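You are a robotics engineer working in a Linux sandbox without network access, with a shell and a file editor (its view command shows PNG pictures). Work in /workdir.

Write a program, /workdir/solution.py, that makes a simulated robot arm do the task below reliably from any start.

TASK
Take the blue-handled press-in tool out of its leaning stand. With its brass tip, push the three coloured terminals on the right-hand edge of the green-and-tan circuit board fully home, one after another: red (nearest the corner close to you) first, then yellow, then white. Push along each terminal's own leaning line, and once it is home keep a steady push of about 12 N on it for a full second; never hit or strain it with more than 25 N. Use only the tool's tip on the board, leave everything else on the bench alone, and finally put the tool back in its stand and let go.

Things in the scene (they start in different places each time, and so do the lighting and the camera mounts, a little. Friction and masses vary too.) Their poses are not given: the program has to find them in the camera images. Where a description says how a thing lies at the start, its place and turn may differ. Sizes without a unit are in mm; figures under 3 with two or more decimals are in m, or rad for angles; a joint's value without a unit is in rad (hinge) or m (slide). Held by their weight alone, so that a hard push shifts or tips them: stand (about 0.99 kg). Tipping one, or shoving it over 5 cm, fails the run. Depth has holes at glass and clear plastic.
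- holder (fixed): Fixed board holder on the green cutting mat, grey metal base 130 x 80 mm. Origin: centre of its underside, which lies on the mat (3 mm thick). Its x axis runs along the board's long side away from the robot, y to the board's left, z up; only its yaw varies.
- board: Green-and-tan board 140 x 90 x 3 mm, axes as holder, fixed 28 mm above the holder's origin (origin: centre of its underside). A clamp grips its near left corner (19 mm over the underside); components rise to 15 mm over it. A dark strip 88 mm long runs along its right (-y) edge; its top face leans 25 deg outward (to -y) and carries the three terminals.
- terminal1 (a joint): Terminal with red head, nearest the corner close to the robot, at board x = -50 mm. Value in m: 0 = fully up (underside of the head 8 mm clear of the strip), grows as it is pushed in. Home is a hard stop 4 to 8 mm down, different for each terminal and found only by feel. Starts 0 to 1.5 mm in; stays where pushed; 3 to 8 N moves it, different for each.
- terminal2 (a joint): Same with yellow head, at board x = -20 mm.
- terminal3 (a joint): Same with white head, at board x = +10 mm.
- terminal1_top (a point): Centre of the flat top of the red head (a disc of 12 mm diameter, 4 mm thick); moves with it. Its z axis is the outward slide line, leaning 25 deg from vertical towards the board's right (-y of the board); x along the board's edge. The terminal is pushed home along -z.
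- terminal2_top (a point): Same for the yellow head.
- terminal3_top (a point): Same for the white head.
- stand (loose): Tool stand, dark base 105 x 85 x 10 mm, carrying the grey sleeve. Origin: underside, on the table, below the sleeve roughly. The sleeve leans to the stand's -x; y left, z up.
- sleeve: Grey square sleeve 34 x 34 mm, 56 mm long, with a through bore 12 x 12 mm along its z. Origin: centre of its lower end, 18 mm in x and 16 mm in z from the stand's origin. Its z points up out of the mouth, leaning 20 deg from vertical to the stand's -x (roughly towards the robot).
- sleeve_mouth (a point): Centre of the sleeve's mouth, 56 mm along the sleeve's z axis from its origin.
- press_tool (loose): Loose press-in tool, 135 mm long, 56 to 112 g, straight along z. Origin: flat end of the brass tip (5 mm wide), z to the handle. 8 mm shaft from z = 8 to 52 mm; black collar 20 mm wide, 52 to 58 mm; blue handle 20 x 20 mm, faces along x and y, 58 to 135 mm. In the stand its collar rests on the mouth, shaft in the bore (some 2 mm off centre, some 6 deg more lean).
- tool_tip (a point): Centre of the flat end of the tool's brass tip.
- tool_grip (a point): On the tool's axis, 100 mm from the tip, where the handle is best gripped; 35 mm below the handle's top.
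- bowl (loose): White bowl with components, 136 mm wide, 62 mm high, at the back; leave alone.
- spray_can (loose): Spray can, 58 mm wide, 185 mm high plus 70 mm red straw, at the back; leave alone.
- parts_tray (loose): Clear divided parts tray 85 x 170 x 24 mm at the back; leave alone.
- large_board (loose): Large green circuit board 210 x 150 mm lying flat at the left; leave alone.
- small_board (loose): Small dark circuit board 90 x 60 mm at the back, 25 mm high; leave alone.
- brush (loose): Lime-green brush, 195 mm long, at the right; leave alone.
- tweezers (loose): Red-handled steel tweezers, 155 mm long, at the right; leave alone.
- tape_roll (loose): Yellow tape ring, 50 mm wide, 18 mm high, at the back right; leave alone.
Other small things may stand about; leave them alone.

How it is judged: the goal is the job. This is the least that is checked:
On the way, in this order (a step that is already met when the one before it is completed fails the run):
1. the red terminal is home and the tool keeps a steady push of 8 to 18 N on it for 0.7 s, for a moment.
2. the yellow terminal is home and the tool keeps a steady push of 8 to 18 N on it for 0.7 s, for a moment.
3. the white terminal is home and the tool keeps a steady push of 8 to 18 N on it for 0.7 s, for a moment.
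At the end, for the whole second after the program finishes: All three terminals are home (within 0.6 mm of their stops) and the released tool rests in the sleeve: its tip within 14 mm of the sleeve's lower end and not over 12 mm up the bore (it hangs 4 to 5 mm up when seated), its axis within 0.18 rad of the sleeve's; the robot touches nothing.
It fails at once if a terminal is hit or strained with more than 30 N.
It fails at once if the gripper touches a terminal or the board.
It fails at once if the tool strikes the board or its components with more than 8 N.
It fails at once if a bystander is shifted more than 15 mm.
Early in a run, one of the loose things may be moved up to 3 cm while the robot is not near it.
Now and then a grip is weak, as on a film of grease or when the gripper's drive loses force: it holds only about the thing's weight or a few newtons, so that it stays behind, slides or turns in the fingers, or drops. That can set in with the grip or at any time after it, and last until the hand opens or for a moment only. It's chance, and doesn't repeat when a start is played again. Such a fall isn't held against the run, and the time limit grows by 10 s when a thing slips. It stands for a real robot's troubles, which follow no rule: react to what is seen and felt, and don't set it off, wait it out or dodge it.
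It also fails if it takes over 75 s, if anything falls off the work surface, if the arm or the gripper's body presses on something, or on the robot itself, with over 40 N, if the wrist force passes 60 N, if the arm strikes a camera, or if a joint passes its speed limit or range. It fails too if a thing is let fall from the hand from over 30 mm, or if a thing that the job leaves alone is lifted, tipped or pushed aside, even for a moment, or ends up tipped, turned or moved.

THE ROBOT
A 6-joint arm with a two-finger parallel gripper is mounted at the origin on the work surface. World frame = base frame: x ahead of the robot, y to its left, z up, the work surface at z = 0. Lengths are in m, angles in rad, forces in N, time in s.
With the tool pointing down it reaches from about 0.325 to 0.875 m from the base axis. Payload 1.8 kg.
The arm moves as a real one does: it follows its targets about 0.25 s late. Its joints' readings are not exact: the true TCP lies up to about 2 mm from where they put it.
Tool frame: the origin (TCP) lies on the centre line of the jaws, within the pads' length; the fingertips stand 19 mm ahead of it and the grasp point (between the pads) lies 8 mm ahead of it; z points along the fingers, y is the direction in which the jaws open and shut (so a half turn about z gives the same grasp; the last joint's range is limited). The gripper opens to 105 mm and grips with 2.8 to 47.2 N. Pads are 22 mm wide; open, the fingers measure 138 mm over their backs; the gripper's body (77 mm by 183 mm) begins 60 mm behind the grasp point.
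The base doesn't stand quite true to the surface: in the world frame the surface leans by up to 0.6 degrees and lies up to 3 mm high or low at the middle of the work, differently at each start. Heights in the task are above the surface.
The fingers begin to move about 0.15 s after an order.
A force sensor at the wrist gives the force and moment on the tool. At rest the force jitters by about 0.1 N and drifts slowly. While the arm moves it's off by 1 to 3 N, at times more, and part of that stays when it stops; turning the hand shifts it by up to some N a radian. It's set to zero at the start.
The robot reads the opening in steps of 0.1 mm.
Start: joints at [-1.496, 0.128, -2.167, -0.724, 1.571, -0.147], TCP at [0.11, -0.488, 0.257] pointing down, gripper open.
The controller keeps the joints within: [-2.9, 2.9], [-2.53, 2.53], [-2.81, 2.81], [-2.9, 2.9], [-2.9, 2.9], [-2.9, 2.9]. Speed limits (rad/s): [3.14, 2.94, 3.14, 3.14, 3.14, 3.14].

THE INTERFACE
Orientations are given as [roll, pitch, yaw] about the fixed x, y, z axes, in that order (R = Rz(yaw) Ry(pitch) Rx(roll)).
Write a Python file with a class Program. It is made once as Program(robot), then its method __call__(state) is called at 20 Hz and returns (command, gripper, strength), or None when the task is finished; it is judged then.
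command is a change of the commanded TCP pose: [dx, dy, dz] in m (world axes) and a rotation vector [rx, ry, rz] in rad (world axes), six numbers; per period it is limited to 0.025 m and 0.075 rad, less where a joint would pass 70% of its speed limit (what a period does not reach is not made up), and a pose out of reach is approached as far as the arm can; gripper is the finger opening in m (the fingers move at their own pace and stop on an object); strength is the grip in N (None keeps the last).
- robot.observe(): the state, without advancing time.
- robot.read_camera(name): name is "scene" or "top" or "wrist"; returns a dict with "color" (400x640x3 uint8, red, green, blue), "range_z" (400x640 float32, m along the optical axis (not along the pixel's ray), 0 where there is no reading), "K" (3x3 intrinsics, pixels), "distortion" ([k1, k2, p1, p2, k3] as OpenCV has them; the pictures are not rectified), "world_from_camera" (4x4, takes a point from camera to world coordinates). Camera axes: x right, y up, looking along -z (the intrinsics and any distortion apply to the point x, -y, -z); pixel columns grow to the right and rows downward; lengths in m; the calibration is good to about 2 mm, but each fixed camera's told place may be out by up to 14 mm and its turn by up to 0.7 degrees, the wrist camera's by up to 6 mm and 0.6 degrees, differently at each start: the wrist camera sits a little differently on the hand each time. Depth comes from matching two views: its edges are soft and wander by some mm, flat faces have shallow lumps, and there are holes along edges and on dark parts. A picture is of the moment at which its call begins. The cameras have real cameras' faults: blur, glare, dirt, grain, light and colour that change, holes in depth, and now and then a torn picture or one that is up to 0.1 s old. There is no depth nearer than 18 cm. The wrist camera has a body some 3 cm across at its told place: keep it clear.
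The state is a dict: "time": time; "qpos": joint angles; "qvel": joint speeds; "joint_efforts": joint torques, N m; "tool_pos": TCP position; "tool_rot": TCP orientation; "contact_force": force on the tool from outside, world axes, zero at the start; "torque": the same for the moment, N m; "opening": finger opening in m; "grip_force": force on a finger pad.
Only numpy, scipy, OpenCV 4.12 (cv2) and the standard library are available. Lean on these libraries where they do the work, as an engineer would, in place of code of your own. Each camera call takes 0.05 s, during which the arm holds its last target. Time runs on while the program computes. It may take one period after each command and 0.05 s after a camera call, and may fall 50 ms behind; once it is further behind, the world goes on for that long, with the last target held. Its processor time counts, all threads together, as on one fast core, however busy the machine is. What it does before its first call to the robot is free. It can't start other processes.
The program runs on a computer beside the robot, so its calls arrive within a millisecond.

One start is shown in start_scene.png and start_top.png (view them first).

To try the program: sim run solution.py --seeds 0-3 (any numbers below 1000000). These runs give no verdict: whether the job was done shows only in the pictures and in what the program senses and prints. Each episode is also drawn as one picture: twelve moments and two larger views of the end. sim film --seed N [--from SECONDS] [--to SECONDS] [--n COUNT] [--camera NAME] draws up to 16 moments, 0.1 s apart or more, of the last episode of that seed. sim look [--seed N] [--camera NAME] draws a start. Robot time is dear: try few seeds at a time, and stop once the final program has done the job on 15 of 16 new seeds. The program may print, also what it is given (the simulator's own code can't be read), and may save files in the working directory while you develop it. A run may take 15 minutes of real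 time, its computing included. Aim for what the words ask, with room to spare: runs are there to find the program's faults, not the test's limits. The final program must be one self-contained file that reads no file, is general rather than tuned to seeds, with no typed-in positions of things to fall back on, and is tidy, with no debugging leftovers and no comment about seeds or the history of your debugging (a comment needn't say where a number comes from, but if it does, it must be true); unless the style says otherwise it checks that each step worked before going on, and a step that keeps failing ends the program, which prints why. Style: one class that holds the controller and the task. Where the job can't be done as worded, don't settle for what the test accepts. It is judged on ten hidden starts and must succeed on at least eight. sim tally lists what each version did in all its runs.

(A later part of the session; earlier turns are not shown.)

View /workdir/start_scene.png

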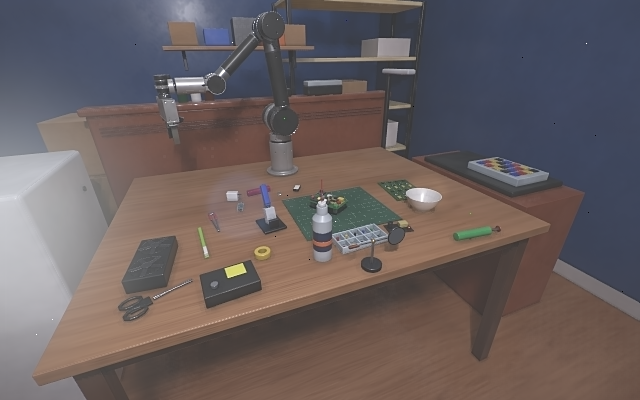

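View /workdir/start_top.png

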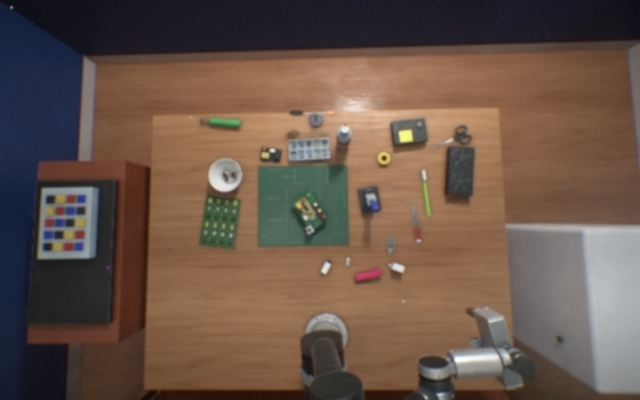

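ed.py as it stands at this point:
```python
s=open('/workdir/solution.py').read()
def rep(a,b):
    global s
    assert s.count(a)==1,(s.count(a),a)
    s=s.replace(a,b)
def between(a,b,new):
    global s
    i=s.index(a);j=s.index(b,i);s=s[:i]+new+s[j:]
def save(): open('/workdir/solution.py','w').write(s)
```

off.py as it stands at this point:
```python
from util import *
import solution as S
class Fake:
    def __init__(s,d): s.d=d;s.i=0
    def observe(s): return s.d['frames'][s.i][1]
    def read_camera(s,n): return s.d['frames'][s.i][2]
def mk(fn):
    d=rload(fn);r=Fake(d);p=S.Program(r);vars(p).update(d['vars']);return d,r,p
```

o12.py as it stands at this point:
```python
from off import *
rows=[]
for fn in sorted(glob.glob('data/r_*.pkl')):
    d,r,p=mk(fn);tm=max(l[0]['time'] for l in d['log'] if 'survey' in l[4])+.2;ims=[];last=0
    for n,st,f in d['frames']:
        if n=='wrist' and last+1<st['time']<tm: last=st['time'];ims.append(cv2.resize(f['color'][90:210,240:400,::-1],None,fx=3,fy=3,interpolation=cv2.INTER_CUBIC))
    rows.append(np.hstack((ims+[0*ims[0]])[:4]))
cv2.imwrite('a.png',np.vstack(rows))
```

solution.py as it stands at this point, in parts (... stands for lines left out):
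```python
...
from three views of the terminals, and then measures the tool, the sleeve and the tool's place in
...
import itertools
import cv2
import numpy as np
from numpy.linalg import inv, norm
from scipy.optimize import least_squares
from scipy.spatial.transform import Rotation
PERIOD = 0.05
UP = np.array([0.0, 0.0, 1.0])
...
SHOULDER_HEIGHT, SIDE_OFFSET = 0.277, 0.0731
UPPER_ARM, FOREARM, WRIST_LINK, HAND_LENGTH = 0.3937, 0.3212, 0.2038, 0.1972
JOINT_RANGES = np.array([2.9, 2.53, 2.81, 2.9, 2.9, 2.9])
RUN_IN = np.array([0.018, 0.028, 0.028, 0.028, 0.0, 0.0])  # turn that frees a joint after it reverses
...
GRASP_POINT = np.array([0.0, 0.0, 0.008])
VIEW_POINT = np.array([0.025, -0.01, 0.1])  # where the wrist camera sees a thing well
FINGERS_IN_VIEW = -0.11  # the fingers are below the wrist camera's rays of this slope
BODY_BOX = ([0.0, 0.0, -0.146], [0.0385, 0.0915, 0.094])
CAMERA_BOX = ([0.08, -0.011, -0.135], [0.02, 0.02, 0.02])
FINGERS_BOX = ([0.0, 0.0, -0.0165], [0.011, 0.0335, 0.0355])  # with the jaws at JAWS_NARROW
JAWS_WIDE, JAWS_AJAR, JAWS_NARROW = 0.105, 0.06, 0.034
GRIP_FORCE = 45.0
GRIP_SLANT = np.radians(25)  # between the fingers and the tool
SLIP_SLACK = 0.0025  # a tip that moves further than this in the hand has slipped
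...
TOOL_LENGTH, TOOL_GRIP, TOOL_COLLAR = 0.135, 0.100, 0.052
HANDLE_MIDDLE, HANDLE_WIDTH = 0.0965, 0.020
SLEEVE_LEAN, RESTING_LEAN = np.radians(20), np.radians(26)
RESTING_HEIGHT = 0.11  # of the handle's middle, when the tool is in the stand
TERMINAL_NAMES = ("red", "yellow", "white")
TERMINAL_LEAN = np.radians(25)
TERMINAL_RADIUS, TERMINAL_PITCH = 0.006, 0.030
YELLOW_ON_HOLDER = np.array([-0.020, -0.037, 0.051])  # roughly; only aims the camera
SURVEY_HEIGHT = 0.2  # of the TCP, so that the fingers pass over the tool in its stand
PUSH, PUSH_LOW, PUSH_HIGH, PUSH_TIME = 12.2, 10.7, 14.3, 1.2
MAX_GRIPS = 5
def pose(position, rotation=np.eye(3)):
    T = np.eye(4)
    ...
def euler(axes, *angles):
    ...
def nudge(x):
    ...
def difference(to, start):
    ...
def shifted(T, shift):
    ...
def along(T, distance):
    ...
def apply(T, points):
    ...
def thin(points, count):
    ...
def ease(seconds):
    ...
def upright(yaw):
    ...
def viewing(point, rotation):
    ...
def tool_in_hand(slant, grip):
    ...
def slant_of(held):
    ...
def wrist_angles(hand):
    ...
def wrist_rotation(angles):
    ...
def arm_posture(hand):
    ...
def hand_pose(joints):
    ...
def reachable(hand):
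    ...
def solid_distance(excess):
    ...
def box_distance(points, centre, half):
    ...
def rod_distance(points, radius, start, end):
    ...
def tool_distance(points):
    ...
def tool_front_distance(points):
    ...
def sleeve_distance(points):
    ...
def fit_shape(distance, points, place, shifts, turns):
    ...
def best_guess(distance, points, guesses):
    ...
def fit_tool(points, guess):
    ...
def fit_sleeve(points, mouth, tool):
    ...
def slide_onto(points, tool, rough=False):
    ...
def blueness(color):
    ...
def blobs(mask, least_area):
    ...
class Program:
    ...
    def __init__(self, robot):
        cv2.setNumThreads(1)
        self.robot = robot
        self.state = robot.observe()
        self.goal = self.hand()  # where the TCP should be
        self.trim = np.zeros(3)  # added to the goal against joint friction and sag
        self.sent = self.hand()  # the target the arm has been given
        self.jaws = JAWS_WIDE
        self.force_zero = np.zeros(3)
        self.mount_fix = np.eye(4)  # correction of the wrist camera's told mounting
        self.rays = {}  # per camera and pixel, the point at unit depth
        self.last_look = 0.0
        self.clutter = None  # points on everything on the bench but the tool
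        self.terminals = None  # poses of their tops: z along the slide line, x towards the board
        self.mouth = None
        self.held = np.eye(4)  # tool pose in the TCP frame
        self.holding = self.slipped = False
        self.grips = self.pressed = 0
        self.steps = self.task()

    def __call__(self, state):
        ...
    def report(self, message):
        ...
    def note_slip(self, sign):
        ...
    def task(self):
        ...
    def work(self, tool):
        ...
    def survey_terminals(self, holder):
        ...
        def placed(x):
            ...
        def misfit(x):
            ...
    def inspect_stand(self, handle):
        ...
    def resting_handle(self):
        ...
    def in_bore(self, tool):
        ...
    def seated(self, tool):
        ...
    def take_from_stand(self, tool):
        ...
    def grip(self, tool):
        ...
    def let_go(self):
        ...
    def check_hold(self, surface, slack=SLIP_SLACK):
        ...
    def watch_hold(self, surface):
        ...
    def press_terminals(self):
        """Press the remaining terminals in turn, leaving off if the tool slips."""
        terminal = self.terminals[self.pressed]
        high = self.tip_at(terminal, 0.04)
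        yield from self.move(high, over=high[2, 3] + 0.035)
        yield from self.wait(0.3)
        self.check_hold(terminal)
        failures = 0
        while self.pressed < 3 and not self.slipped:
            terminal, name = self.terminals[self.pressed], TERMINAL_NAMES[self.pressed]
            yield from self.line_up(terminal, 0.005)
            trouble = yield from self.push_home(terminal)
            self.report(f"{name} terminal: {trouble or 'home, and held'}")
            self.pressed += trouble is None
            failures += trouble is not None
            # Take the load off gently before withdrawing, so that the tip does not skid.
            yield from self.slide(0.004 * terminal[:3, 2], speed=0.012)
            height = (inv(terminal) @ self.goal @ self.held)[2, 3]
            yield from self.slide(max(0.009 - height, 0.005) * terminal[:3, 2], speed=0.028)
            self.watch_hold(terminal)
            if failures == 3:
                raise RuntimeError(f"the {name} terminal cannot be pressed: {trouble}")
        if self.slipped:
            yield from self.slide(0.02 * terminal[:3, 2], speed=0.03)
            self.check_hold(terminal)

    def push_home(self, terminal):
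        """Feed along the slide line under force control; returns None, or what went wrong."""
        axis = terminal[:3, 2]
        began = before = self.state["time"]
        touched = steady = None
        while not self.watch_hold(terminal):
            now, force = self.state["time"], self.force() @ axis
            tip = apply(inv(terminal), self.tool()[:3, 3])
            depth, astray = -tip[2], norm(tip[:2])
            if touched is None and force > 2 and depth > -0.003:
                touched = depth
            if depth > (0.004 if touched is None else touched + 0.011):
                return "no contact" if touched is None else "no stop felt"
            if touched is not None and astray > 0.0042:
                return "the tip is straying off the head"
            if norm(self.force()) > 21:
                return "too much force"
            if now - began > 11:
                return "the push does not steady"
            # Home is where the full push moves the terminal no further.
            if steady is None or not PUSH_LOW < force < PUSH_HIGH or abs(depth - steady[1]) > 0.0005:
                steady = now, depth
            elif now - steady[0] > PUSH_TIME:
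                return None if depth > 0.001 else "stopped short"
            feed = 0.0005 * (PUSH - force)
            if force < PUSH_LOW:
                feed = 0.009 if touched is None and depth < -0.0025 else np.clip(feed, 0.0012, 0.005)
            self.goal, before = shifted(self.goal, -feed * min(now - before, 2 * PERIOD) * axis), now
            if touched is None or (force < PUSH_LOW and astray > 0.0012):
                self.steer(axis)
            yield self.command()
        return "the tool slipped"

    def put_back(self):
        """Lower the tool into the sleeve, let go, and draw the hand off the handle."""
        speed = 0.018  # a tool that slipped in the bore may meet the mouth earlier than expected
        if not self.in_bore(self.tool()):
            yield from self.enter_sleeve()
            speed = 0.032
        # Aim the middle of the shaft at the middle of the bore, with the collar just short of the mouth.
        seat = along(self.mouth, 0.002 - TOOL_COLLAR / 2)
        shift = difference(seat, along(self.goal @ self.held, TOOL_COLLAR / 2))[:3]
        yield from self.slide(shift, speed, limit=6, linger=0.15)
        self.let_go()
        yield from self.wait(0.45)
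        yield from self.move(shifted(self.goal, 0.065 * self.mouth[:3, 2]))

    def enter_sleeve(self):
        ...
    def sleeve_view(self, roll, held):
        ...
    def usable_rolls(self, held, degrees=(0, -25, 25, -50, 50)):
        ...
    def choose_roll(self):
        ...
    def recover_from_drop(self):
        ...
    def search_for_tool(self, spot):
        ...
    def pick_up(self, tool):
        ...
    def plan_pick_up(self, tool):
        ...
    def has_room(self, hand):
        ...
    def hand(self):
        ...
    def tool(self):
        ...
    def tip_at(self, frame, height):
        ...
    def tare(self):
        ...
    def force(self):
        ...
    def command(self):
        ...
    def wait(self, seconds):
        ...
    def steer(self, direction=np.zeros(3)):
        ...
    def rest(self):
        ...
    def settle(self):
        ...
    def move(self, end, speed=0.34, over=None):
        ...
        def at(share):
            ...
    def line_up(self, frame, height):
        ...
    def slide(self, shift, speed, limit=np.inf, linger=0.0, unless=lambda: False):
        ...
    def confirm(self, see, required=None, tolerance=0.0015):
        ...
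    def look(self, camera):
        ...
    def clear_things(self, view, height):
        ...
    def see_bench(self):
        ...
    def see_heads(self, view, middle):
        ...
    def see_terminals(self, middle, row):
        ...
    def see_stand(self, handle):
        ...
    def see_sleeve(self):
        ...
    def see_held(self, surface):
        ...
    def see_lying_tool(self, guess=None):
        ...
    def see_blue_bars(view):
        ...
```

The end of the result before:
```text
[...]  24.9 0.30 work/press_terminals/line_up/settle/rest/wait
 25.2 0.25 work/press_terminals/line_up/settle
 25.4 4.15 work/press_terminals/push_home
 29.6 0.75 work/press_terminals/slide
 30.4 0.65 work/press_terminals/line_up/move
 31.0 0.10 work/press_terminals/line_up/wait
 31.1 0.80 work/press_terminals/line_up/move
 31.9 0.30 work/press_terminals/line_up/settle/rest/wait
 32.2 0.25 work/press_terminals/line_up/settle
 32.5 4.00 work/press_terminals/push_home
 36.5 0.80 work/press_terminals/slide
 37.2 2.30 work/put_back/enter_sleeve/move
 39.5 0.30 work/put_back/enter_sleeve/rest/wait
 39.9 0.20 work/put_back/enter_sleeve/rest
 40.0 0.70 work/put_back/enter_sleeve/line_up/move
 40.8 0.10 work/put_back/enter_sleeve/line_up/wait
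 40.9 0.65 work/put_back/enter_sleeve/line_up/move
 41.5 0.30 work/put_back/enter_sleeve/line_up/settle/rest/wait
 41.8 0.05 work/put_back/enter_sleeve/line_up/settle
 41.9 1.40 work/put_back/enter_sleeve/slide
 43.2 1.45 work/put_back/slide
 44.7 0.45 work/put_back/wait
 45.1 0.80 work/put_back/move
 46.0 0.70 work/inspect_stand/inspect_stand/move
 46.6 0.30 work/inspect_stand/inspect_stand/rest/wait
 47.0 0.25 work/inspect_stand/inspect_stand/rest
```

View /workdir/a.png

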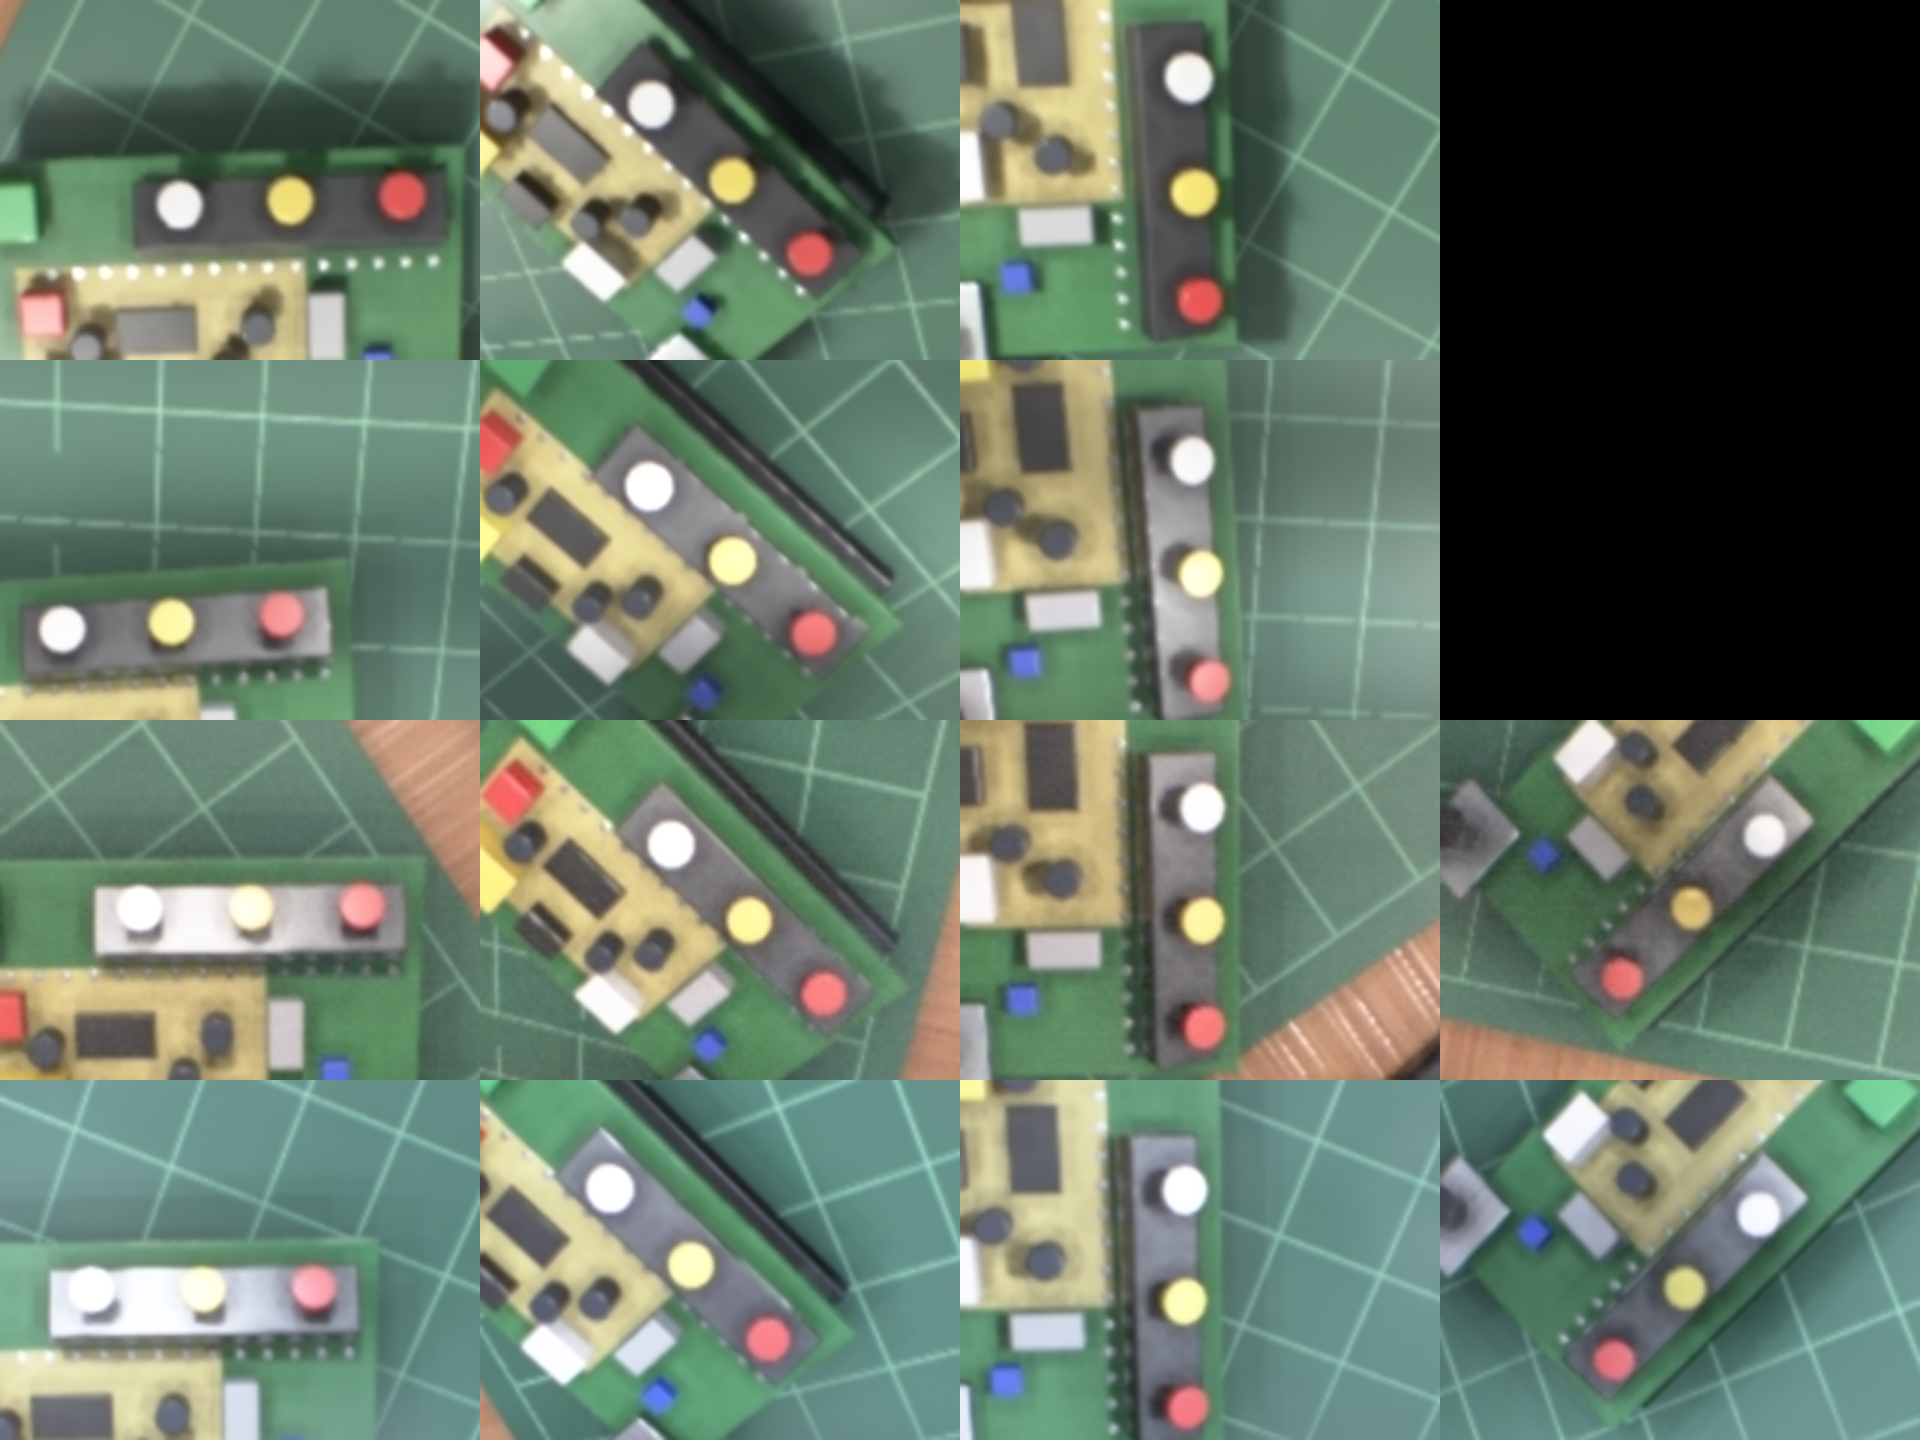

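```bash
cd /workdir; python3 - <<'E'
from ed import *
between("    def push_home(","    def put_back(",'''    def push_home(self, terminal):
        """Feed along the slide line under force control; returns None, or what went wrong."""
        axis = terminal[:3, 2]
        began = before = self.state["time"]
        touched, steady_time, steady_depth = False, began, 0.0
        while not self.watch_hold(terminal):
            now, force = self.state["time"], self.force() @ axis
            tip = apply(inv(terminal), self.tool()[:3, 3])
            depth, astray = -tip[2], norm(tip[:2])
            if force > 2:
                touched, self.sunk[self.pressed] = True, max(depth, self.sunk[self.pressed])
            if not touched and depth > self.sunk[self.pressed] + 0.004:
                return "no contact"
            if depth > 0.0105:
                return "no stop felt"
            if touched and astray > 0.0042:
                return "the tip is straying off the head"
            if norm(self.force()) > 21:
                return "too much force"
            if now - began > 11:
                return "the push does not steady"

            # Home is where the full push moves the terminal no further.
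            if not PUSH_LOW < force < PUSH_HIGH or abs(depth - steady_depth) > 0.0005:
                steady_time, steady_depth = now, depth
            elif now - steady_time > PUSH_TIME:
                return None if depth > -0.0005 else "stopped above the head"

            # The feed slows as the force grows, so that the arm's lag gives little overshoot.
            feed = 0.0005 * (PUSH - force)
            if force < PUSH_LOW:
                feed = 0.009 if force < 2 and depth < -0.0025 else np.clip(feed, 0.0012, 0.005)
            self.goal, before = shifted(self.goal, -feed * min(now - before, 2 * PERIOD) * axis), now
            if not touched or (force < PUSH_LOW and astray > 0.0012):
                self.steer(axis)
            yield self.command()
        return "the tool slipped"

''')
rep('''            self.report(f"{name} terminal: {trouble or 'home, and held'}")
            self.pressed += trouble is None
            failures += trouble is not None
''','''            if trouble is None:
                self.report(f"{name} terminal: home {1000 * self.sunk[self.pressed]:.1f} mm down, "
                            f"held at {self.force() @ terminal[:3, 2]:.1f} N")
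                self.pressed += 1
            else:
                self.report(f"{name} terminal: {trouble}")
                failures += 1
''')
rep("        self.mouth = None\n","        self.sunk = np.zeros(3)  # how far down each terminal has been felt to go\n        self.mouth = None  # pose of the sleeve's mouth\n")
save()
E
cat solution.py; awk 'length>115' solution.py | wc -l
```

```text
"""Press three terminals home with the press-in tool, then put the tool back in its stand.

The top camera finds the board and the tool roughly. The wrist camera corrects its own mounting
from three views of the terminals, and then measures the tool, the sleeve and the tool's place in
the fingers. The tool is gripped at a slant, so that the hand is upright at both stand and board.
A tool that slips or drops is brought back to the stand and gripped afresh.

Poses are 4x4 matrices. Units are m, rad, N and s.
"""
import itertools

import cv2
import numpy as np
from numpy.linalg import inv, norm
from scipy.optimize import least_squares
from scipy.spatial.transform import Rotation

PERIOD = 0.05
UP = np.array([0.0, 0.0, 1.0])

# The arm. Its lengths are fitted to the robot's joint and TCP readings.
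SHOULDER_HEIGHT, SIDE_OFFSET = 0.277, 0.0731
UPPER_ARM, FOREARM, WRIST_LINK, HAND_LENGTH = 0.3937, 0.3212, 0.2038, 0.1972
JOINT_RANGES = np.array([2.9, 2.53, 2.81, 2.9, 2.9, 2.9])
RUN_IN = np.array([0.018, 0.028, 0.028, 0.028, 0.0, 0.0])  # turn that frees a joint after it reverses

# The hand, in the TCP frame. Boxes are (centre, half sizes).
GRASP_POINT = np.array([0.0, 0.0, 0.008])
VIEW_POINT = np.array([0.025, -0.01, 0.1])  # where the wrist camera sees a thing well
FINGERS_IN_VIEW = -0.11  # the fingers are below the wrist camera's rays of this slope
BODY_BOX = ([0.0, 0.0, -0.146], [0.0385, 0.0915, 0.094])
CAMERA_BOX = ([0.08, -0.011, -0.135], [0.02, 0.02, 0.02])
FINGERS_BOX = ([0.0, 0.0, -0.0165], [0.011, 0.0335, 0.0355])  # with the jaws at JAWS_NARROW
JAWS_WIDE, JAWS_AJAR, JAWS_NARROW = 0.105, 0.06, 0.034
GRIP_FORCE = 45.0
GRIP_SLANT = np.radians(25)  # between the fingers and the tool
SLIP_SLACK = 0.0025  # a tip that moves further than this in the hand has slipped

# Distances along the tool are from its tip.
TOOL_LENGTH, TOOL_GRIP, TOOL_COLLAR = 0.135, 0.100, 0.052
HANDLE_MIDDLE, HANDLE_WIDTH = 0.0965, 0.020
SLEEVE_LEAN, RESTING_LEAN = np.radians(20), np.radians(26)
RESTING_HEIGHT = 0.11  # of the handle's middle, when the tool is in the stand

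TERMINAL_NAMES = ("red", "yellow", "white")
TERMINAL_LEAN = np.radians(25)
TERMINAL_RADIUS, TERMINAL_PITCH = 0.006, 0.030
YELLOW_ON_HOLDER = np.array([-0.020, -0.037, 0.051])  # roughly; only aims the camera
SURVEY_HEIGHT = 0.2  # of the TCP, so that the fingers pass over the tool in its stand
PUSH, PUSH_LOW, PUSH_HIGH, PUSH_TIME = 12.2, 10.7, 14.3, 1.2

MAX_GRIPS = 5


def pose(position, rotation=np.eye(3)):
    T = np.eye(4)
    T[:3, :3], T[:3, 3] = rotation, position
    return T


def euler(axes, *angles):
    """Rotation matrix from angles about fixed (lower case) or moving (upper case) axes."""
    return Rotation.from_euler(axes, angles).as_matrix().reshape(3, 3)


def nudge(x):
    """Pose of a shift x[:3] and a rotation vector x[3:]."""
    return pose(x[:3], Rotation.from_rotvec(x[3:]).as_matrix())


def difference(to, start):
    """Shift and rotation vector, in the outer axes, from one pose to another."""
    turn = Rotation.from_matrix(to[:3, :3] @ start[:3, :3].T)
    return np.r_[to[:3, 3] - start[:3, 3], turn.as_rotvec()]


def shifted(T, shift):
    return pose(T[:3, 3] + shift, T[:3, :3])


def along(T, distance):
    """The pose moved along its own z axis."""
    return shifted(T, distance * T[:3, 2])


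def apply(T, points):
    return np.asarray(points) @ T[:3, :3].T + T[:3, 3]


def thin(points, count):
    return points[::len(points) // count + 1]


def ease(seconds):
    """Share of the way done after each period of a move that starts and ends at rest."""
    phase = np.linspace(0, np.pi, int(seconds / PERIOD) + 3)[1:-1]
    done = np.cumsum(np.minimum(1.5 * np.sin(phase), 1))
    return done / done[-1]


def upright(yaw):
    """Hand rotation with the fingers down and the camera's side towards `yaw`."""
    return euler("xz", np.pi, yaw)


def viewing(point, rotation):
    return pose(point - rotation @ VIEW_POINT, rotation)


def tool_in_hand(slant, grip):
    """Tool pose in the TCP frame when gripped `grip` from its tip, slanting to the camera's side."""
    return along(pose(GRASP_POINT, euler("xy", np.pi, slant)), -grip)


def slant_of(held):
    return np.arctan2(-held[0, 2], -held[2, 2])


def wrist_angles(hand):
    """The hand's rotation as base turn, pitch of the wrist link, and the last two joints' turns."""
    x, y, _ = apply(hand, -HAND_LENGTH * UP)
    base = np.arctan2(y, x) - np.arcsin(min(SIDE_OFFSET / np.hypot(x, y), 1))
    rest = euler("z", -base) @ hand[:3, :3] @ euler("x", np.pi)
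    return np.r_[base, Rotation.from_matrix(rest).as_euler("YXZ")]


def wrist_rotation(angles):
    return euler("z", angles[0]) @ euler("YXZ", *angles[1:]) @ euler("x", np.pi)


def arm_posture(hand):
    """The joint angles for a hand pose, and the height of the fourth joint."""
    base, pitch, bend, twist = wrist_angles(hand)
    wrist = euler("z", -base) @ apply(hand, -HAND_LENGTH * UP)
    x, _, z = wrist - WRIST_LINK * euler("y", pitch)[:, 0] - SHOULDER_HEIGHT * UP
    cosine = (x ** 2 + z ** 2 - UPPER_ARM ** 2 - FOREARM ** 2) / (2 * UPPER_ARM * FOREARM)
    elbow = np.arccos(np.clip(cosine, -1, 1))
    shoulder = np.arctan2(x, z) - np.arctan2(FOREARM * np.sin(elbow), UPPER_ARM + FOREARM * np.cos(elbow))
    joints = [base, shoulder, -elbow, pitch + np.pi / 2 - shoulder - elbow, bend + np.pi / 2, -twist]
    return np.array(joints), z + SHOULDER_HEIGHT


def hand_pose(joints):
    base, shoulder, elbow, wrist, bend, twist = joints
    pitch = shoulder - elbow + wrist - np.pi / 2
    arm = ([0, SIDE_OFFSET, SHOULDER_HEIGHT] + UPPER_ARM * euler("y", shoulder)[:, 2]
           + FOREARM * euler("y", shoulder - elbow)[:, 2] + WRIST_LINK * euler("y", pitch)[:, 0])
    rotation = wrist_rotation([base, pitch, bend - np.pi / 2, -twist])
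    return along(pose(euler("z", base) @ arm, rotation), HAND_LENGTH)


def reachable(hand):
    """Whether the joints are inside their ranges, the elbow bent and the wrist well above the bench."""
    joints, wrist_height = arm_posture(hand)
    return np.all(abs(joints) < JOINT_RANGES - 0.05) and joints[2] < -0.25 and wrist_height > 0.12


def solid_distance(excess):
    """Signed distance to a box or cylinder, from how far points exceed each of its half sizes."""
    return norm(np.maximum(excess, 0), axis=1) + np.minimum(excess.max(1), 0)


def box_distance(points, centre, half):
    return solid_distance(abs(points - centre) - half)


def rod_distance(points, radius, start, end):
    x, y, z = points.T
    return solid_distance(np.c_[np.hypot(x, y) - radius, np.maximum(start - z, z - end)])


def tool_distance(points):
    """Signed distance to the tool (tip, shaft, collar, round-edged handle), in its own frame."""
    return np.min([rod_distance(points, 0.0025, 0.0, 0.008),
                   rod_distance(points, 0.004, 0.008, TOOL_COLLAR),
                   rod_distance(points, 0.010, TOOL_COLLAR, 0.058),
                   box_distance(points, HANDLE_MIDDLE * UP, [0.008, 0.008, 0.0365]) - 0.002], axis=0)


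def tool_front_distance(points):
    """As tool_distance, but to the +x side only: the side of a held tool that the camera sees."""
    behind = np.minimum(points[:, :1], 0)
    return tool_distance(points - behind * [1, 0, 0]) + behind[:, 0]


def sleeve_distance(points):
    """Signed distance to the bored sleeve, in the frame of its mouth."""
    return np.maximum(box_distance(points, -0.028 * UP, [0.017, 0.017, 0.028]),
                      0.006 - abs(points[:, :2]).max(1))


def fit_shape(distance, points, place, shifts, turns):
    """Fit a shape posed by place(shifts + turns); returns its pose and the share of points on it."""
    points = thin(points, 900)
    fit = least_squares(lambda x: distance(apply(inv(place(x)), points)), np.zeros(shifts + turns),
                        x_scale=[0.003] * shifts + [0.1] * turns, loss="soft_l1", f_scale=0.0005,
                        ftol=1e-4, max_nfev=30)
    return place(fit.x), np.mean(abs(fit.fun) < 0.0015)


def best_guess(distance, points, guesses):
    """The pose, of those given, that puts the shape closest to the points."""
    points = thin(points, 150)
    local = np.vstack([apply(inv(guess), points) for guess in guesses])
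    return guesses[np.minimum(abs(distance(local)), 0.006).reshape(len(guesses), -1).sum(1).argmin()]


def fit_tool(points, guess):
    middle = along(guess, HANDLE_MIDDLE)
    return fit_shape(tool_distance, points, lambda x: along(middle @ nudge(x), -HANDLE_MIDDLE), 3, 3)


def fit_sleeve(points, mouth, tool):
    """Pose of the sleeve's mouth, sought around `mouth` among the points off the tool; or None."""
    points = points[abs(points[:, 2] - mouth[2, 3] + 0.01) < 0.02]
    points = points[norm(points - mouth[:3, 3], axis=1) < 0.06]
    points = points[tool_distance(apply(inv(tool), points)) > 0.002]
    if len(points) < 150:
        return None
    steps = np.linspace(-0.025, 0.025, 11)
    mouth = best_guess(sleeve_distance, points, [shifted(mouth, [x, y, 0]) for x in steps for y in steps])
    points = points[sleeve_distance(apply(inv(mouth), points)) < 0.007]
    if len(points) < 150:
        return None
    fitted, agreement = fit_shape(
        sleeve_distance, points, lambda x: pose(mouth[:3, 3] + x[:3], euler("z", x[3]) @ mouth[:3, :3]), 3, 1)
    return fitted if agreement > 0.75 else None


def slide_onto(points, tool, rough=False):
    """The tool moved along its axis until its collar's edge or its tip just covers the points.

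    With a rough pose, only their width tells collar and shaft apart.
    """
    x, y, z = apply(inv(tool), points).T
    thick = np.sort(z[abs(y) > 0.005 if rough else np.hypot(x, y) > 0.007])
    by_collar = thick[8] - 0.001 - TOOL_COLLAR if len(thick) > 20 else np.inf
    return along(tool, min(np.sort(z)[8] - 0.003, by_collar))


def blueness(color):
    red, green, blue = np.moveaxis(color.astype(np.float32), -1, 0)
    return blue / (np.maximum(red, green) + 5)


def blobs(mask, least_area):
    """Masks of the connected patches of a mask, largest first."""
    _, labels, stats, _ = cv2.connectedComponentsWithStats(mask.astype(np.uint8), connectivity=4)
    areas = stats[1:, cv2.CC_STAT_AREA]
    return [labels == 1 + i for i in np.argsort(-areas) if areas[i] >= least_area]


class Program:
    """The task and its controller. Steps are generators that yield one command per period."""

    def __init__(self, robot):
        cv2.setNumThreads(1)
        self.robot = robot
        self.state = robot.observe()
        self.goal = self.hand()  # where the TCP should be
        self.trim = np.zeros(3)  # added to the goal against joint friction and sag
        self.sent = self.hand()  # the target the arm has been given
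        self.jaws = JAWS_WIDE
        self.force_zero = np.zeros(3)
        self.mount_fix = np.eye(4)  # correction of the wrist camera's told mounting
        self.rays = {}  # per camera and pixel, the point at unit depth
        self.last_look = 0.0
        self.clutter = None  # points on everything on the bench but the tool
        self.terminals = None  # poses of their tops: z along the slide line, x towards the board
        self.sunk = np.zeros(3)  # how far down each terminal has been felt to go
        self.mouth = None  # pose of the sleeve's mouth
        self.held = np.eye(4)  # tool pose in the TCP frame
        self.holding = self.slipped = False
        self.grips = self.pressed = 0
        self.steps = self.task()

    def __call__(self, state):
        self.state = state
        if self.holding and state["opening"] < 0.6 * HANDLE_WIDTH:
            self.steps = self.recover_from_drop()
        elif self.holding and state["grip_force"] < 0.4 * GRIP_FORCE:
            self.note_slip("the grip has lost its force")
        try:
            return next(self.steps, None)
        except RuntimeError as reason:
            self.report(f"giving up: {reason}")
            return None

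    def report(self, message):
        print(f"{self.state['time']:5.1f} s  {message}")

    def note_slip(self, sign):
        if not self.slipped:
            self.report(sign)
        self.slipped = True

    # ------------------------------------------------------------------ task

    def task(self):
        holder, handle = self.confirm(self.see_bench, "the board and the tool", tolerance=0.015)
        yield from self.survey_terminals(holder)
        top_camera_error = (self.terminals[1][:3, 3] - apply(holder, YELLOW_ON_HOLDER)) * [1, 1, 0]
        self.clutter += top_camera_error
        tool = yield from self.inspect_stand(handle[:3, 3] + top_camera_error)
        if tool is None:
            raise RuntimeError("cannot make out the tool in its stand")
        yield from self.work(tool)

    def work(self, tool):
        """Carry on until all terminals are home and the tool is seen resting in its stand."""
        while self.pressed < 3 or not self.seated(tool):
            self.grips += 1
            if self.grips > MAX_GRIPS:
                raise RuntimeError(f"the job is not done after {MAX_GRIPS} grips of the tool")
            if self.in_bore(tool):
                yield from self.take_from_stand(tool)
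                if self.pressed < 3 and not self.slipped:
                    yield from self.press_terminals()
            else:
                yield from self.pick_up(tool)
            yield from self.put_back()
            tool = yield from self.inspect_stand(self.resting_handle())
            if tool is None:
                tool = yield from self.search_for_tool(self.mouth[:3, 3])
        self.report("done: all three terminals pressed, tool seated in its stand")

    def survey_terminals(self, holder):
        """Locate the terminals, and the camera mounting that makes three views of them agree."""
        row = holder[:3, 0]
        yaw = np.arctan2(row[1], row[0])
        middle = apply(holder, YELLOW_ON_HOLDER)
        lean = Rotation.from_rotvec(TERMINAL_LEAN * row).as_matrix()
        sightings = []
        self.jaws = JAWS_NARROW

        def placed(x):
            return np.array([apply(hand @ nudge(x), seen) for hand, seen in sightings[-3:]])

        def misfit(x):
            return np.r_[(placed(x) - placed(x).mean(0)).ravel(), 0.2 * x[:3], 0.05 * x[3:]]

        for index, turn in enumerate(np.radians([-90, -45, 0, 45, 90, 0, -45])):
            rotation = lean @ upright(yaw + turn) if index % 2 else upright(yaw + turn)
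            view = viewing(middle, rotation)
            yield from self.move(along(view, (SURVEY_HEIGHT - view[2, 3]) / view[2, 2]))
            yield from self.rest()
            tops = self.confirm(lambda: self.see_terminals(middle, row))
            if tops is None:
                continue
            middle = tops[1, :3, 3]
            sightings.append((self.hand(), apply(inv(self.hand()), tops[:, :3, 3])))
            if len(sightings) >= 3:
                fit = least_squares(misfit, np.zeros(6))
                if abs(fit.fun).max() < 0.002:
< truncated lines 355-686 >
...er])
        u = np.linspace(0, 1, 100)[:, None]
        path = (1 - u) ** 3 * a + 3 * u * (1 - u) * ((1 - u) * b + u * c) + u ** 3 * d
        covered = np.r_[0, np.cumsum(norm(np.diff(path, axis=0), axis=1))]
        length, first, last = covered[-1], wrist_angles(self.goal), wrist_angles(end)

        def at(share):
            position = [np.interp(share * length, covered, coordinate) for coordinate in path.T]
            return pose(position, wrist_rotation(first + share * (last - first)))

        # The eighth of the way with the most turn, of the hand or of a joint, limits the pace.
        marks = [at(share) for share in np.linspace(0, 1, 9)]
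        turn = 8 * max(norm(difference(*pair)[3:]) for pair in itertools.pairwise(marks))
        swing = 8 * abs(np.diff([arm_posture(mark)[0] for mark in marks], axis=0)).max()
        seconds = max(length / speed, turn / 1.1, swing / 1.4, np.sqrt(length / 0.11), np.sqrt(turn / 0.8))
        if length > 0.06:
            self.trim = np.zeros(3)
        for share in ease(seconds):
            self.goal = at(share)
            yield self.command()

    def line_up(self, frame, height):
        """Bring the tip to rest `height` above `frame`, ready to be fed down its z axis.

        A joint sticks for a while when it reverses, which would drive the tip sideways. So each
        joint is made to arrive turning the way the feed will turn it.
        """
        end = arm_posture(self.tip_at(frame, height))[0]
        back = arm_posture(self.tip_at(frame, height + 0.016))[0] - end
        yield from self.move(hand_pose(end + np.sign(back) * np.maximum(abs(back), RUN_IN)))
        yield from self.wait(0.1)
        self.watch_hold(frame)
        self.trim = np.zeros(3)
        yield from self.move(self.tip_at(frame, height), speed=0.035)
        yield from self.settle()

    def slide(self, shift, speed, limit=np.inf, linger=0.0, unless=lambda: False):
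        """Careful straight move; returns False if the force `limit` or `unless()` stopped it.

        `linger` keeps up the guard while the arm catches up with the end of the move.
        """
        start, direction = self.goal, shift / norm(shift)
        for share in np.r_[ease(norm(shift) / speed), np.ones(round(linger / PERIOD))]:
            if unless() or -self.force() @ direction > limit:
                lead = difference(self.goal, self.hand())[:3] @ direction
                self.goal = shifted(self.goal, -min(lead + 0.002, 0.015) * direction)
                yield from self.wait(0.35)
                return False
            self.goal = shifted(start, share * shift)
            self.steer(direction)
            yield self.command()
        return True

    # ------------------------------------------------------------------ vision

    def confirm(self, see, required=None, tolerance=0.0015):
        """Poses on which two pictures agree. Failing that: None, or an error naming `required`."""
        earlier = []
        for _ in range(8 if required else 5):
            found = see()
            if found is not None:
                if any(abs(found - other)[..., :3, 3].max() < tolerance for other in earlier):
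                    return found
                earlier.append(found)
        if required:
            raise RuntimeError(f"cannot make out {required}")
        return None

    def look(self, camera):
        """A picture with a world point (or NaN) per pixel; `smooth` is off at edges in depth."""
        self.state = self.robot.observe()
        self.last_look = self.state["time"]
        frame = self.robot.read_camera(camera)
        depth, place = frame["range_z"], frame["world_from_camera"]
        if camera not in self.rays:
            pixels = np.indices(depth.shape, np.float32)[::-1].reshape(2, 1, -1).T.copy()
            flat = cv2.undistortPoints(pixels, frame["K"], np.array(frame["distortion"]))[:, 0]
            rays = np.c_[flat * [1, -1], -np.ones(len(flat))]
            self.rays[camera] = rays.reshape(*depth.shape, 3).astype(np.float32)
        if camera == "wrist":
            place = self.hand() @ self.mount_fix @ inv(self.hand()) @ place
        points = cv2.transform(self.rays[camera] * depth[..., None], place[:3])
        points[depth <= 0] = np.nan
        smooth = (depth > 0) & (cv2.morphologyEx(depth, cv2.MORPH_GRADIENT, np.ones((3, 3))) < 0.008)
        return dict(color=frame["color"], points=points, smooth=smooth, place=place, focal=frame["K"][0, 0])

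    def clear_things(self, view, height):
        """Points at `height` for the wide depth holes ahead of the fingers: glass or clear plastic."""
        rays, eye = self.rays["wrist"], view["place"][:3, 3]
        holes = cv2.medianBlur(np.isnan(view["points"][..., 2]).astype(np.uint8), 5)
        holes = cv2.morphologyEx(holes, cv2.MORPH_OPEN, np.ones((11, 11))) > 0
        rays = rays[holes & (rays[..., 1] > FINGERS_IN_VIEW)] @ view["place"][:3, :3].T
        return eye + rays * (height - eye[2]) / rays[:, 2:]

    def see_bench(self):
        """Rough poses of the holder and the handle from the top camera; also notes the clutter."""
        view = self.look("top")
        points, color = view["points"], view["color"]
        bench = (points[..., 0] > 0.25) & (norm(points[..., :2], axis=-1) < 0.95)
        sample = thin(points[bench], 4000)
        basis, plane = np.c_[sample[:, :2], np.ones(len(sample))], np.zeros(3)
        for band in (0.04, 0.015, 0.008, 0.005):
            flat = abs(basis @ plane - sample[:, 2]) < band
            plane = np.linalg.lstsq(basis[flat], sample[flat, 2], rcond=None)[0]
        points[..., 2] -= points[..., :2] @ plane[:2] + plane[2]
        height = points[..., 2]

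        # The board is the raised rectangle of its size that has the most green mat around it.
        boards = []
        for blob in blobs(bench & (height > 0.02) & (height < 0.065), 300):
            spots = points[blob][:, :2]
            _, sides, angle = cv2.minAreaRect(1000 * spots)
            if 125 < max(sides) < 175 and 75 < min(sides) < 125:
                yaw = np.radians((angle + 90 * (sides[0] > sides[1])) % 180 - 90)
                around = color[cv2.dilate(blob.astype(np.uint8), np.ones((9, 9))) > blob]
                boards.append((np.mean(around[:, 1] / (around[:, 0] + 1.0)),
                               pose([*spots.mean(0), 0], euler("z", yaw))))
        spikes = blobs(bench & (height > 0.08), 8)
        if not boards or not spikes:
            return None
        bluest = max(spikes, key=lambda spike: np.percentile(blueness(color[spike]), 70))
        handle = np.r_[np.median(points[bluest], axis=0)[:2], RESTING_HEIGHT]

        # Tall things are seen only from above: fill them in below, and allow for thin parts on top.
        things = points[bench & (height > 0.012) & (norm(points - handle, axis=-1) > 0.06)]
        tall = things[things[:, 2] > 0.1]
        self.clutter = np.vstack([things] + [tall * [1, 1, share] for share in (0.4, 0.7, 1.35)])
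        return np.array([max(boards, key=lambda board: board[0])[1], pose(handle)])

    def see_heads(self, view, middle):
        """Bright discs of a head's size near `middle`, as (ray, height or NaN, colour)."""
        radius = TERMINAL_RADIUS * view["focal"] / -apply(inv(view["place"]), middle)[2]
        n = int(1.6 * radius) + 1
        span = np.hypot(*np.mgrid[-n:n + 1, -n:n + 1]) / radius
        disc, ring = span < 0.75, (span > 1.2) & (span < 1.55)
        red = view["color"][..., 0].astype(np.float32)  # all three heads are bright in red
        contrast = cv2.filter2D(np.log(red + 10), -1, disc / disc.sum() - ring / ring.sum())
        offset = view["points"] - middle
        near = (norm(offset, axis=-1) < 0.08) & (abs(offset[..., 2]) < 0.02)
        peaks = ((contrast == cv2.dilate(contrast, np.ones((n, n)))) & (contrast > 0.1)
                 & (cv2.dilate(near.astype(np.uint8), np.ones(span.shape)) > 0))
        for v, u in np.argwhere(peaks[n:-n, n:-n]):
            patch = np.s_[v:v + 2 * n + 1, u:u + 2 * n + 1]
            face = red[patch] > (np.median(red[patch][disc]) + np.median(red[patch][ring])) / 2
            if face[disc].mean() > 0.9 and face[ring].mean() < 0.3:
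                heights = view["points"][patch][disc][:, 2]
                yield (view["place"][:3, :3] @ self.rays["wrist"][patch][face & (span < 1.3)].mean(0),
                       np.nanmedian(heights) if np.isfinite(heights).mean() > 0.6 else np.nan,
                       np.median(view["color"][patch][disc], axis=0) + 1.0)

    def see_terminals(self, middle, row):
        """The red, yellow and white heads: three discs, evenly spaced along `row`."""
        view = self.look("wrist")
        eye = view["place"][:3, 3]
        best, least = None, 0.004
        for heads in itertools.permutations(self.see_heads(view, middle), 3):
            rays, heights, (red, yellow, white) = map(np.array, zip(*heads))
            if (red[1] / red[0] > yellow[1] / yellow[0] - 0.08
                    or yellow[2] / yellow[0] > white[2] / white[0] - 0.05 or np.isnan(heights).all()):
                continue
            heights = np.nan_to_num(heights, nan=np.nanmean(heights))
            a, b, c = eye + rays * ((heights - eye[2]) / rays[:, 2])[:, None]
            error = abs(norm(c - a) - 2 * TERMINAL_PITCH) + norm((a + c) / 2 - b)
            if error < least and (c - a) @ row > 0.9 * norm(c - a) and np.ptp(heights) < 0.004:
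                best, least = np.array([pose(a), pose(b), pose(c)]), error
        return best

    def see_stand(self, handle):
        """Poses of the standing tool and of the sleeve's mouth, near `handle`."""
        view = self.look("wrist")
        height = view["points"][..., 2]
        near = norm(view["points"][..., :2] - handle[:2], axis=-1) < 0.11
        patches = blobs(near & (height > 0.088), 500)
        if not patches:
            return None
        points, upper = view["points"][near], view["points"][patches[0]]
        summit = np.percentile(upper[:, 2], 98)
        end = pose(np.median(upper[upper[:, 2] > summit - 0.008], axis=0), euler("y", -RESTING_LEAN))
        tool, agreement = fit_tool(upper, along(end, -TOOL_LENGTH))
        if agreement < 0.75:
            return None
        guess = pose(apply(tool, [0.002, 0, TOOL_COLLAR - 0.0015]),
                     euler("yz", -SLEEVE_LEAN, np.arctan2(-tool[1, 2], -tool[0, 2])))
        mouth = fit_sleeve(points, guess, tool)
        return None if mouth is None else np.array([tool, mouth])

    def see_sleeve(self):
        return fit_sleeve(self.look("wrist")["points"].reshape(-1, 3), self.mouth, self.tool())

    def see_held(self, surface):
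        """Pose of the tool in the TCP frame, from the part of it that is clear of `surface`."""
        view = self.look("wrist")
        points = view["points"][view["smooth"] & (view["points"][..., 2] > surface[2, 3])]
        points = apply(inv(self.hand()), points[apply(inv(surface), points)[:, 2] > 0.005])
        points = points[(abs(points[:, 1]) < 0.014) & (norm(points - GRASP_POINT, axis=1) < 0.145)]
        reach = np.sort(norm(points - GRASP_POINT, axis=1))
        if len(points) < 120 or reach[-5] - reach[5] < 0.022:
            return None
        # Guesses lie behind the line through the points, by anything from shaft's to handle's radius.
        centre = points.mean(0)
        line = np.linalg.eigh(np.cov(points[:, ::2].T))[1][:, 1]
        x, z = line * np.sign(line[1])
        skew = np.polyfit(points @ [x, 0, z], points[:, 1], 1)[0]
        guesses = [pose(centre, euler("xy", np.pi - skew, np.arctan2(x, z) + turn)) @ pose([-radius, 0, 0])
                   for turn in (0.0, 0.06, 0.12) for radius in (0.0035, 0.006, 0.0085)]
        guess = best_guess(tool_front_distance, points,
                           [slide_onto(points, T, rough=True) for T in [self.held] + guesses])
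        held, agreement = fit_shape(tool_front_distance, points, lambda v: guess @ nudge(np.r_[v, 0]), 3, 2)
        if agreement < 0.85:
            return None
        held = slide_onto(points, held)

        # Depth holes on the black collar look like a slide upward; a real one also bares more shaft.
        rise = -apply(inv(held), self.held[:3, 3])[2]
        x, y, z = apply(inv(held), points).T
        shaft = np.sort(z[np.hypot(x, y) < 0.005])
        sight = apply(inv(self.hand() @ held), view["place"][:3, 3]) - [HANDLE_WIDTH / 2, 0, TOOL_COLLAR]
        hidden = 0.004 + 0.006 * sight[2] / sight[0]
        if rise > 0 and len(shaft) > 20 and shaft[-6] < TOOL_COLLAR - hidden - rise / 2:
            return along(held, -rise)
        return held

    def see_lying_tool(self, guess=None):
        """Pose of a dropped tool, x axis upward: near `guess`, or wherever there is a blue bar."""
        view = self.look("wrist")
        points = view["points"][view["smooth"]]
        best, most = None, 25
        for tool in self.see_blue_bars(view) if guess is None else [guess]:
            near = points[norm(points - apply(tool, TOOL_LENGTH / 2 * UP), axis=1) < 0.08]
            for margin in (0.006, 0.003):
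                local = apply(inv(tool), near)
                on_tool = (tool_distance(local) < margin) & (local[:, 0] > -0.002)
                if on_tool.sum() < 200:
                    break
                tool, agreement = fit_tool(near[on_tool], tool)
            else:
                shaft = np.sum(on_tool & (local[:, 2] < TOOL_COLLAR - 0.008))
                if agreement > 0.8 and shaft > most:
                    best, most = slide_onto(near[on_tool], tool), shaft
        return best

    @staticmethod
    def see_blue_bars(view):
        """Rough tool poses, either way round, for every bluish bar as long as handle and collar."""
        points = view["points"][view["smooth"]]
        for blob in blobs(blueness(view["color"]) > 1.1, 200)[:4]:
            blue = view["points"][blob & view["smooth"]]
            blue = blue[abs(blue[:, 2] - 0.06) < 0.06]
            if len(blue) < 150:
                continue
            axis = np.linalg.eigh(np.cov(blue.T))[1][:, 2]
            turn = Rotation.align_vectors([axis, UP], [UP, [1, 0, 0]], weights=[np.inf, 1])[0]
            guess = pose(blue.mean(0), turn.as_matrix()) @ pose([-0.008, 0, -HANDLE_MIDDLE])
            bar, agreement = fit_tool(thin(blue, 400), guess)
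            if agreement < 0.7:
                continue
            # Glare can wash out the blue, so the bar's ends are taken from its top face.
            x, y, z = apply(inv(bar), points[norm(points - blue.mean(0), axis=1) < 0.08]).T
            top = z[(abs(x - HANDLE_WIDTH / 2) < 0.002) & (abs(y) < 0.007)]
            ends = np.percentile(top, [1, 99]) if len(top) > 100 else np.zeros(2)
            if 0.06 < np.ptp(ends) < 0.1:
                for flip in (0, np.pi):
                    middle = bar @ pose(ends.mean() * UP, euler("x", flip))
                    yield along(middle, -(TOOL_COLLAR + TOOL_LENGTH) / 2)
0
```

```bash
cd /workdir; python3 - <<'E'
from ed import *
rep('''        boards = []
        for blob in blobs(bench & (height > 0.02) & (height < 0.065), 300):
''','''        # It is also sought with narrow parts removed, in case it seems to touch a neighbour.
        raised = bench & (height > 0.02) & (height < 0.065)
        broad = cv2.morphologyEx(cv2.medianBlur(raised.astype(np.uint8), 5), cv2.MORPH_OPEN, np.ones((9, 9)))
        boards = []
        for blob in blobs(raised, 300) + blobs(raised & (broad > 0), 300):
''')
save()
E
cat > o13.py <<'E'
from off import *
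from solution import *
for fn in sorted(glob.glob('old/r_*.pkl')+glob.glob('data/r_*.pkl')):
    d=rload(fn,False);r=Fake(d);p=S.Program(r);v=d['vars']
    if not isinstance(v['terminals'],list): continue
    o=p.see_bench();T=v['terminals'][1]
    print(fn,np.round((apply(o[0],YELLOW_ON_HOLDER)-T[:3,3])*1e3),'yaw %.0f err %.1f'%(np.degrees(np.arctan2(T[1,0],T[0,0]))-90,np.degrees(np.arcsin(o[0,:3,0]@T[:3,0]/.906))),T[:3,3],np.round((o[1,:3,3]-apply(v['mouth'],[-.007,0,.045]))*1e3),d['frames'][0][2]['color'].mean().round())
E
python3 o13.py; sim run solution.py --seeds 100-103
```

```text
data/r_20647283.pkl [ 7.  5. -0.] yaw 32 err -6.1 [0.6071 0.0832 0.0515] [ 3. 18.  4.] 61.0
data/r_20649284.pkl [-17. -12.  -3.] yaw 7 err -2.3 [0.5534 0.0746 0.0536] [-11.  -8.  -1.] 111.0
data/r_20663619.pkl [-2.  7. -1.] yaw 55 err 1.6 [ 0.5053 -0.0468  0.0516] [ 0. 11.  2.] 90.0
data/r_20669857.pkl [-6. -2.  1.] yaw 22 err -1.6 [0.5104 0.1499 0.0496] [-0.  2.  8.] 92.0
old/r_17979804.pkl [-13.   2.  -3.] yaw 18 err -2.2 [ 0.5612 -0.0186  0.0538] [-8.  6. -0.] 84.0
old/r_18079755.pkl [ 0. -4.  0.] yaw 14 err -1.7 [0.5606 0.1735 0.0509] [-1.  1.  6.] 101.0
old/r_19040901.pkl [-7. -8. -3.] yaw 44 err -2.7 [0.5029 0.0844 0.0537] [-3. -5.  4.] 98.0
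old/r_19041551.pkl [-7. -7. -3.] yaw 34 err -1.7 [0.483  0.1217 0.0541] [-1. -3.  1.] 58.0
old/r_19044550.pkl [-7. -8. -3.] yaw 44 err -2.7 [0.5029 0.0844 0.0537] [-3. -6.  4.] 98.0
old/r_19183525.pkl [ -4. -12.  -1.] yaw 38 err -1.3 [0.5074 0.0551 0.0523] [-5. -2.  3.] 35.0
old/r_19547882.pkl [-8.  2. -2.] yaw 22 err -1.8 [ 0.5112 -0.0188  0.0528] [-7.  2.  2.] 111.0
old/r_19548285.pkl [7. 4. 1.] yaw 43 err -1.7 [0.4867 0.131  0.0504] [9. 6. 3.] 144.0
old/r_19674687.pkl [-7.  8. -1.] yaw 37 err -3.4 [0.4891 0.0804 0.0518] [-4. 13.  1.] 107.0
old/r_19719445.pkl [-20.  -1.   2.] yaw -7 err 1.1 [0.5646 0.0358 0.0488] [-12.   1.   5.] 160.0
old/r_19720603.pkl [-20.  -1.   2.] yaw -7 err 1.1 [0.5646 0.0358 0.0488] [-12.   1.   5.] 160.0
old/r_20226633.pkl [ 7.  5. -1.] yaw 32 err -6.4 [0.6071 0.083  0.0519] [ 3. 17.  3.] 61.0
old/r_20407666.pkl [-2.  7. -1.] yaw 55 err 1.8 [ 0.5053 -0.047   0.0516] [ 1. 12.  2.] 90.0
seed 100: ran (51.98 s, 0.23 s of it while the program computed)
  peaks (forces smoothed over 0.04 s; joint_speed as a share of its limit): {'wrist_N': 17.57, 'joint_speed': 0.39}
  printed:
     20.7 s  red terminal: home 4.5 mm down, held at 13.2 N
     33.4 s  yellow terminal: home 3.4 mm down, held at 12.1 N
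     40.1 s  white terminal: home 6.2 mm down, held at 13.5 N
     50.6 s  done: all three terminals pressed, tool seated in its stand
seed 101: ran (49.95 s)
  peaks (forces smoothed over 0.04 s; joint_speed as a share of its limit): {'wrist_N': 16.56, 'joint_speed': 0.37}
  printed:
     22.6 s  red terminal: home 4.6 mm down, held at 11.0 N
     30.1 s  yellow terminal: home 4.0 mm down, held at 13.1 N
     37.2 s  white terminal: home 5.6 mm down, held at 12.2 N
     48.6 s  done: all three terminals pressed, tool seated in its stand
seed 102: ran (71.8 s, 0.05 s of it while the program computed)
  peaks (forces smoothed over 0.04 s; joint_speed as a share of its limit): {'wrist_N': 17.03, 'joint_speed': 0.44}
  printed:
     19.8 s  the tool has moved in the fingers
     19.8 s  red terminal: the tool slipped
     42.8 s  red terminal: home 5.1 mm down, held at 13.4 N
     53.9 s  yellow terminal: home 4.2 mm down, held at 11.9 N
     60.2 s  white terminal: home 5.6 mm down, held at 14.2 N
     70.4 s  done: all three terminals pressed, tool seated in its stand
seed 103: ran (73.4 s, 0.15 s of it while the program computed)
  peaks (forces smoothed over 0.04 s; joint_speed as a share of its limit): {'wrist_N': 12.71, 'joint_speed': 0.4}
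  printed:
     11.2 s  the grip has lost its force
     24.7 s  the tool has moved in the fingers
     24.7 s  red terminal: the tool slipped
     48.0 s  red terminal: home 4.2 mm down, held at 11.3 N
     54.6 s  yellow terminal: home 2.5 mm down, held at 11.5 N
     61.6 s  white terminal: home 6.2 mm down, held at 12.1 N
     72.0 s  done: all three terminals pressed, tool seated in its stand
seed 100 drawn, picture: /workdir/pics/film_29_100.png
seed 101 drawn, picture: /workdir/pics/film_29_101.png
seed 102 drawn, picture: /workdir/pics/film_29_102.png
seed 103 drawn, picture: /workdir/pics/film_29_103.png
4 run
```

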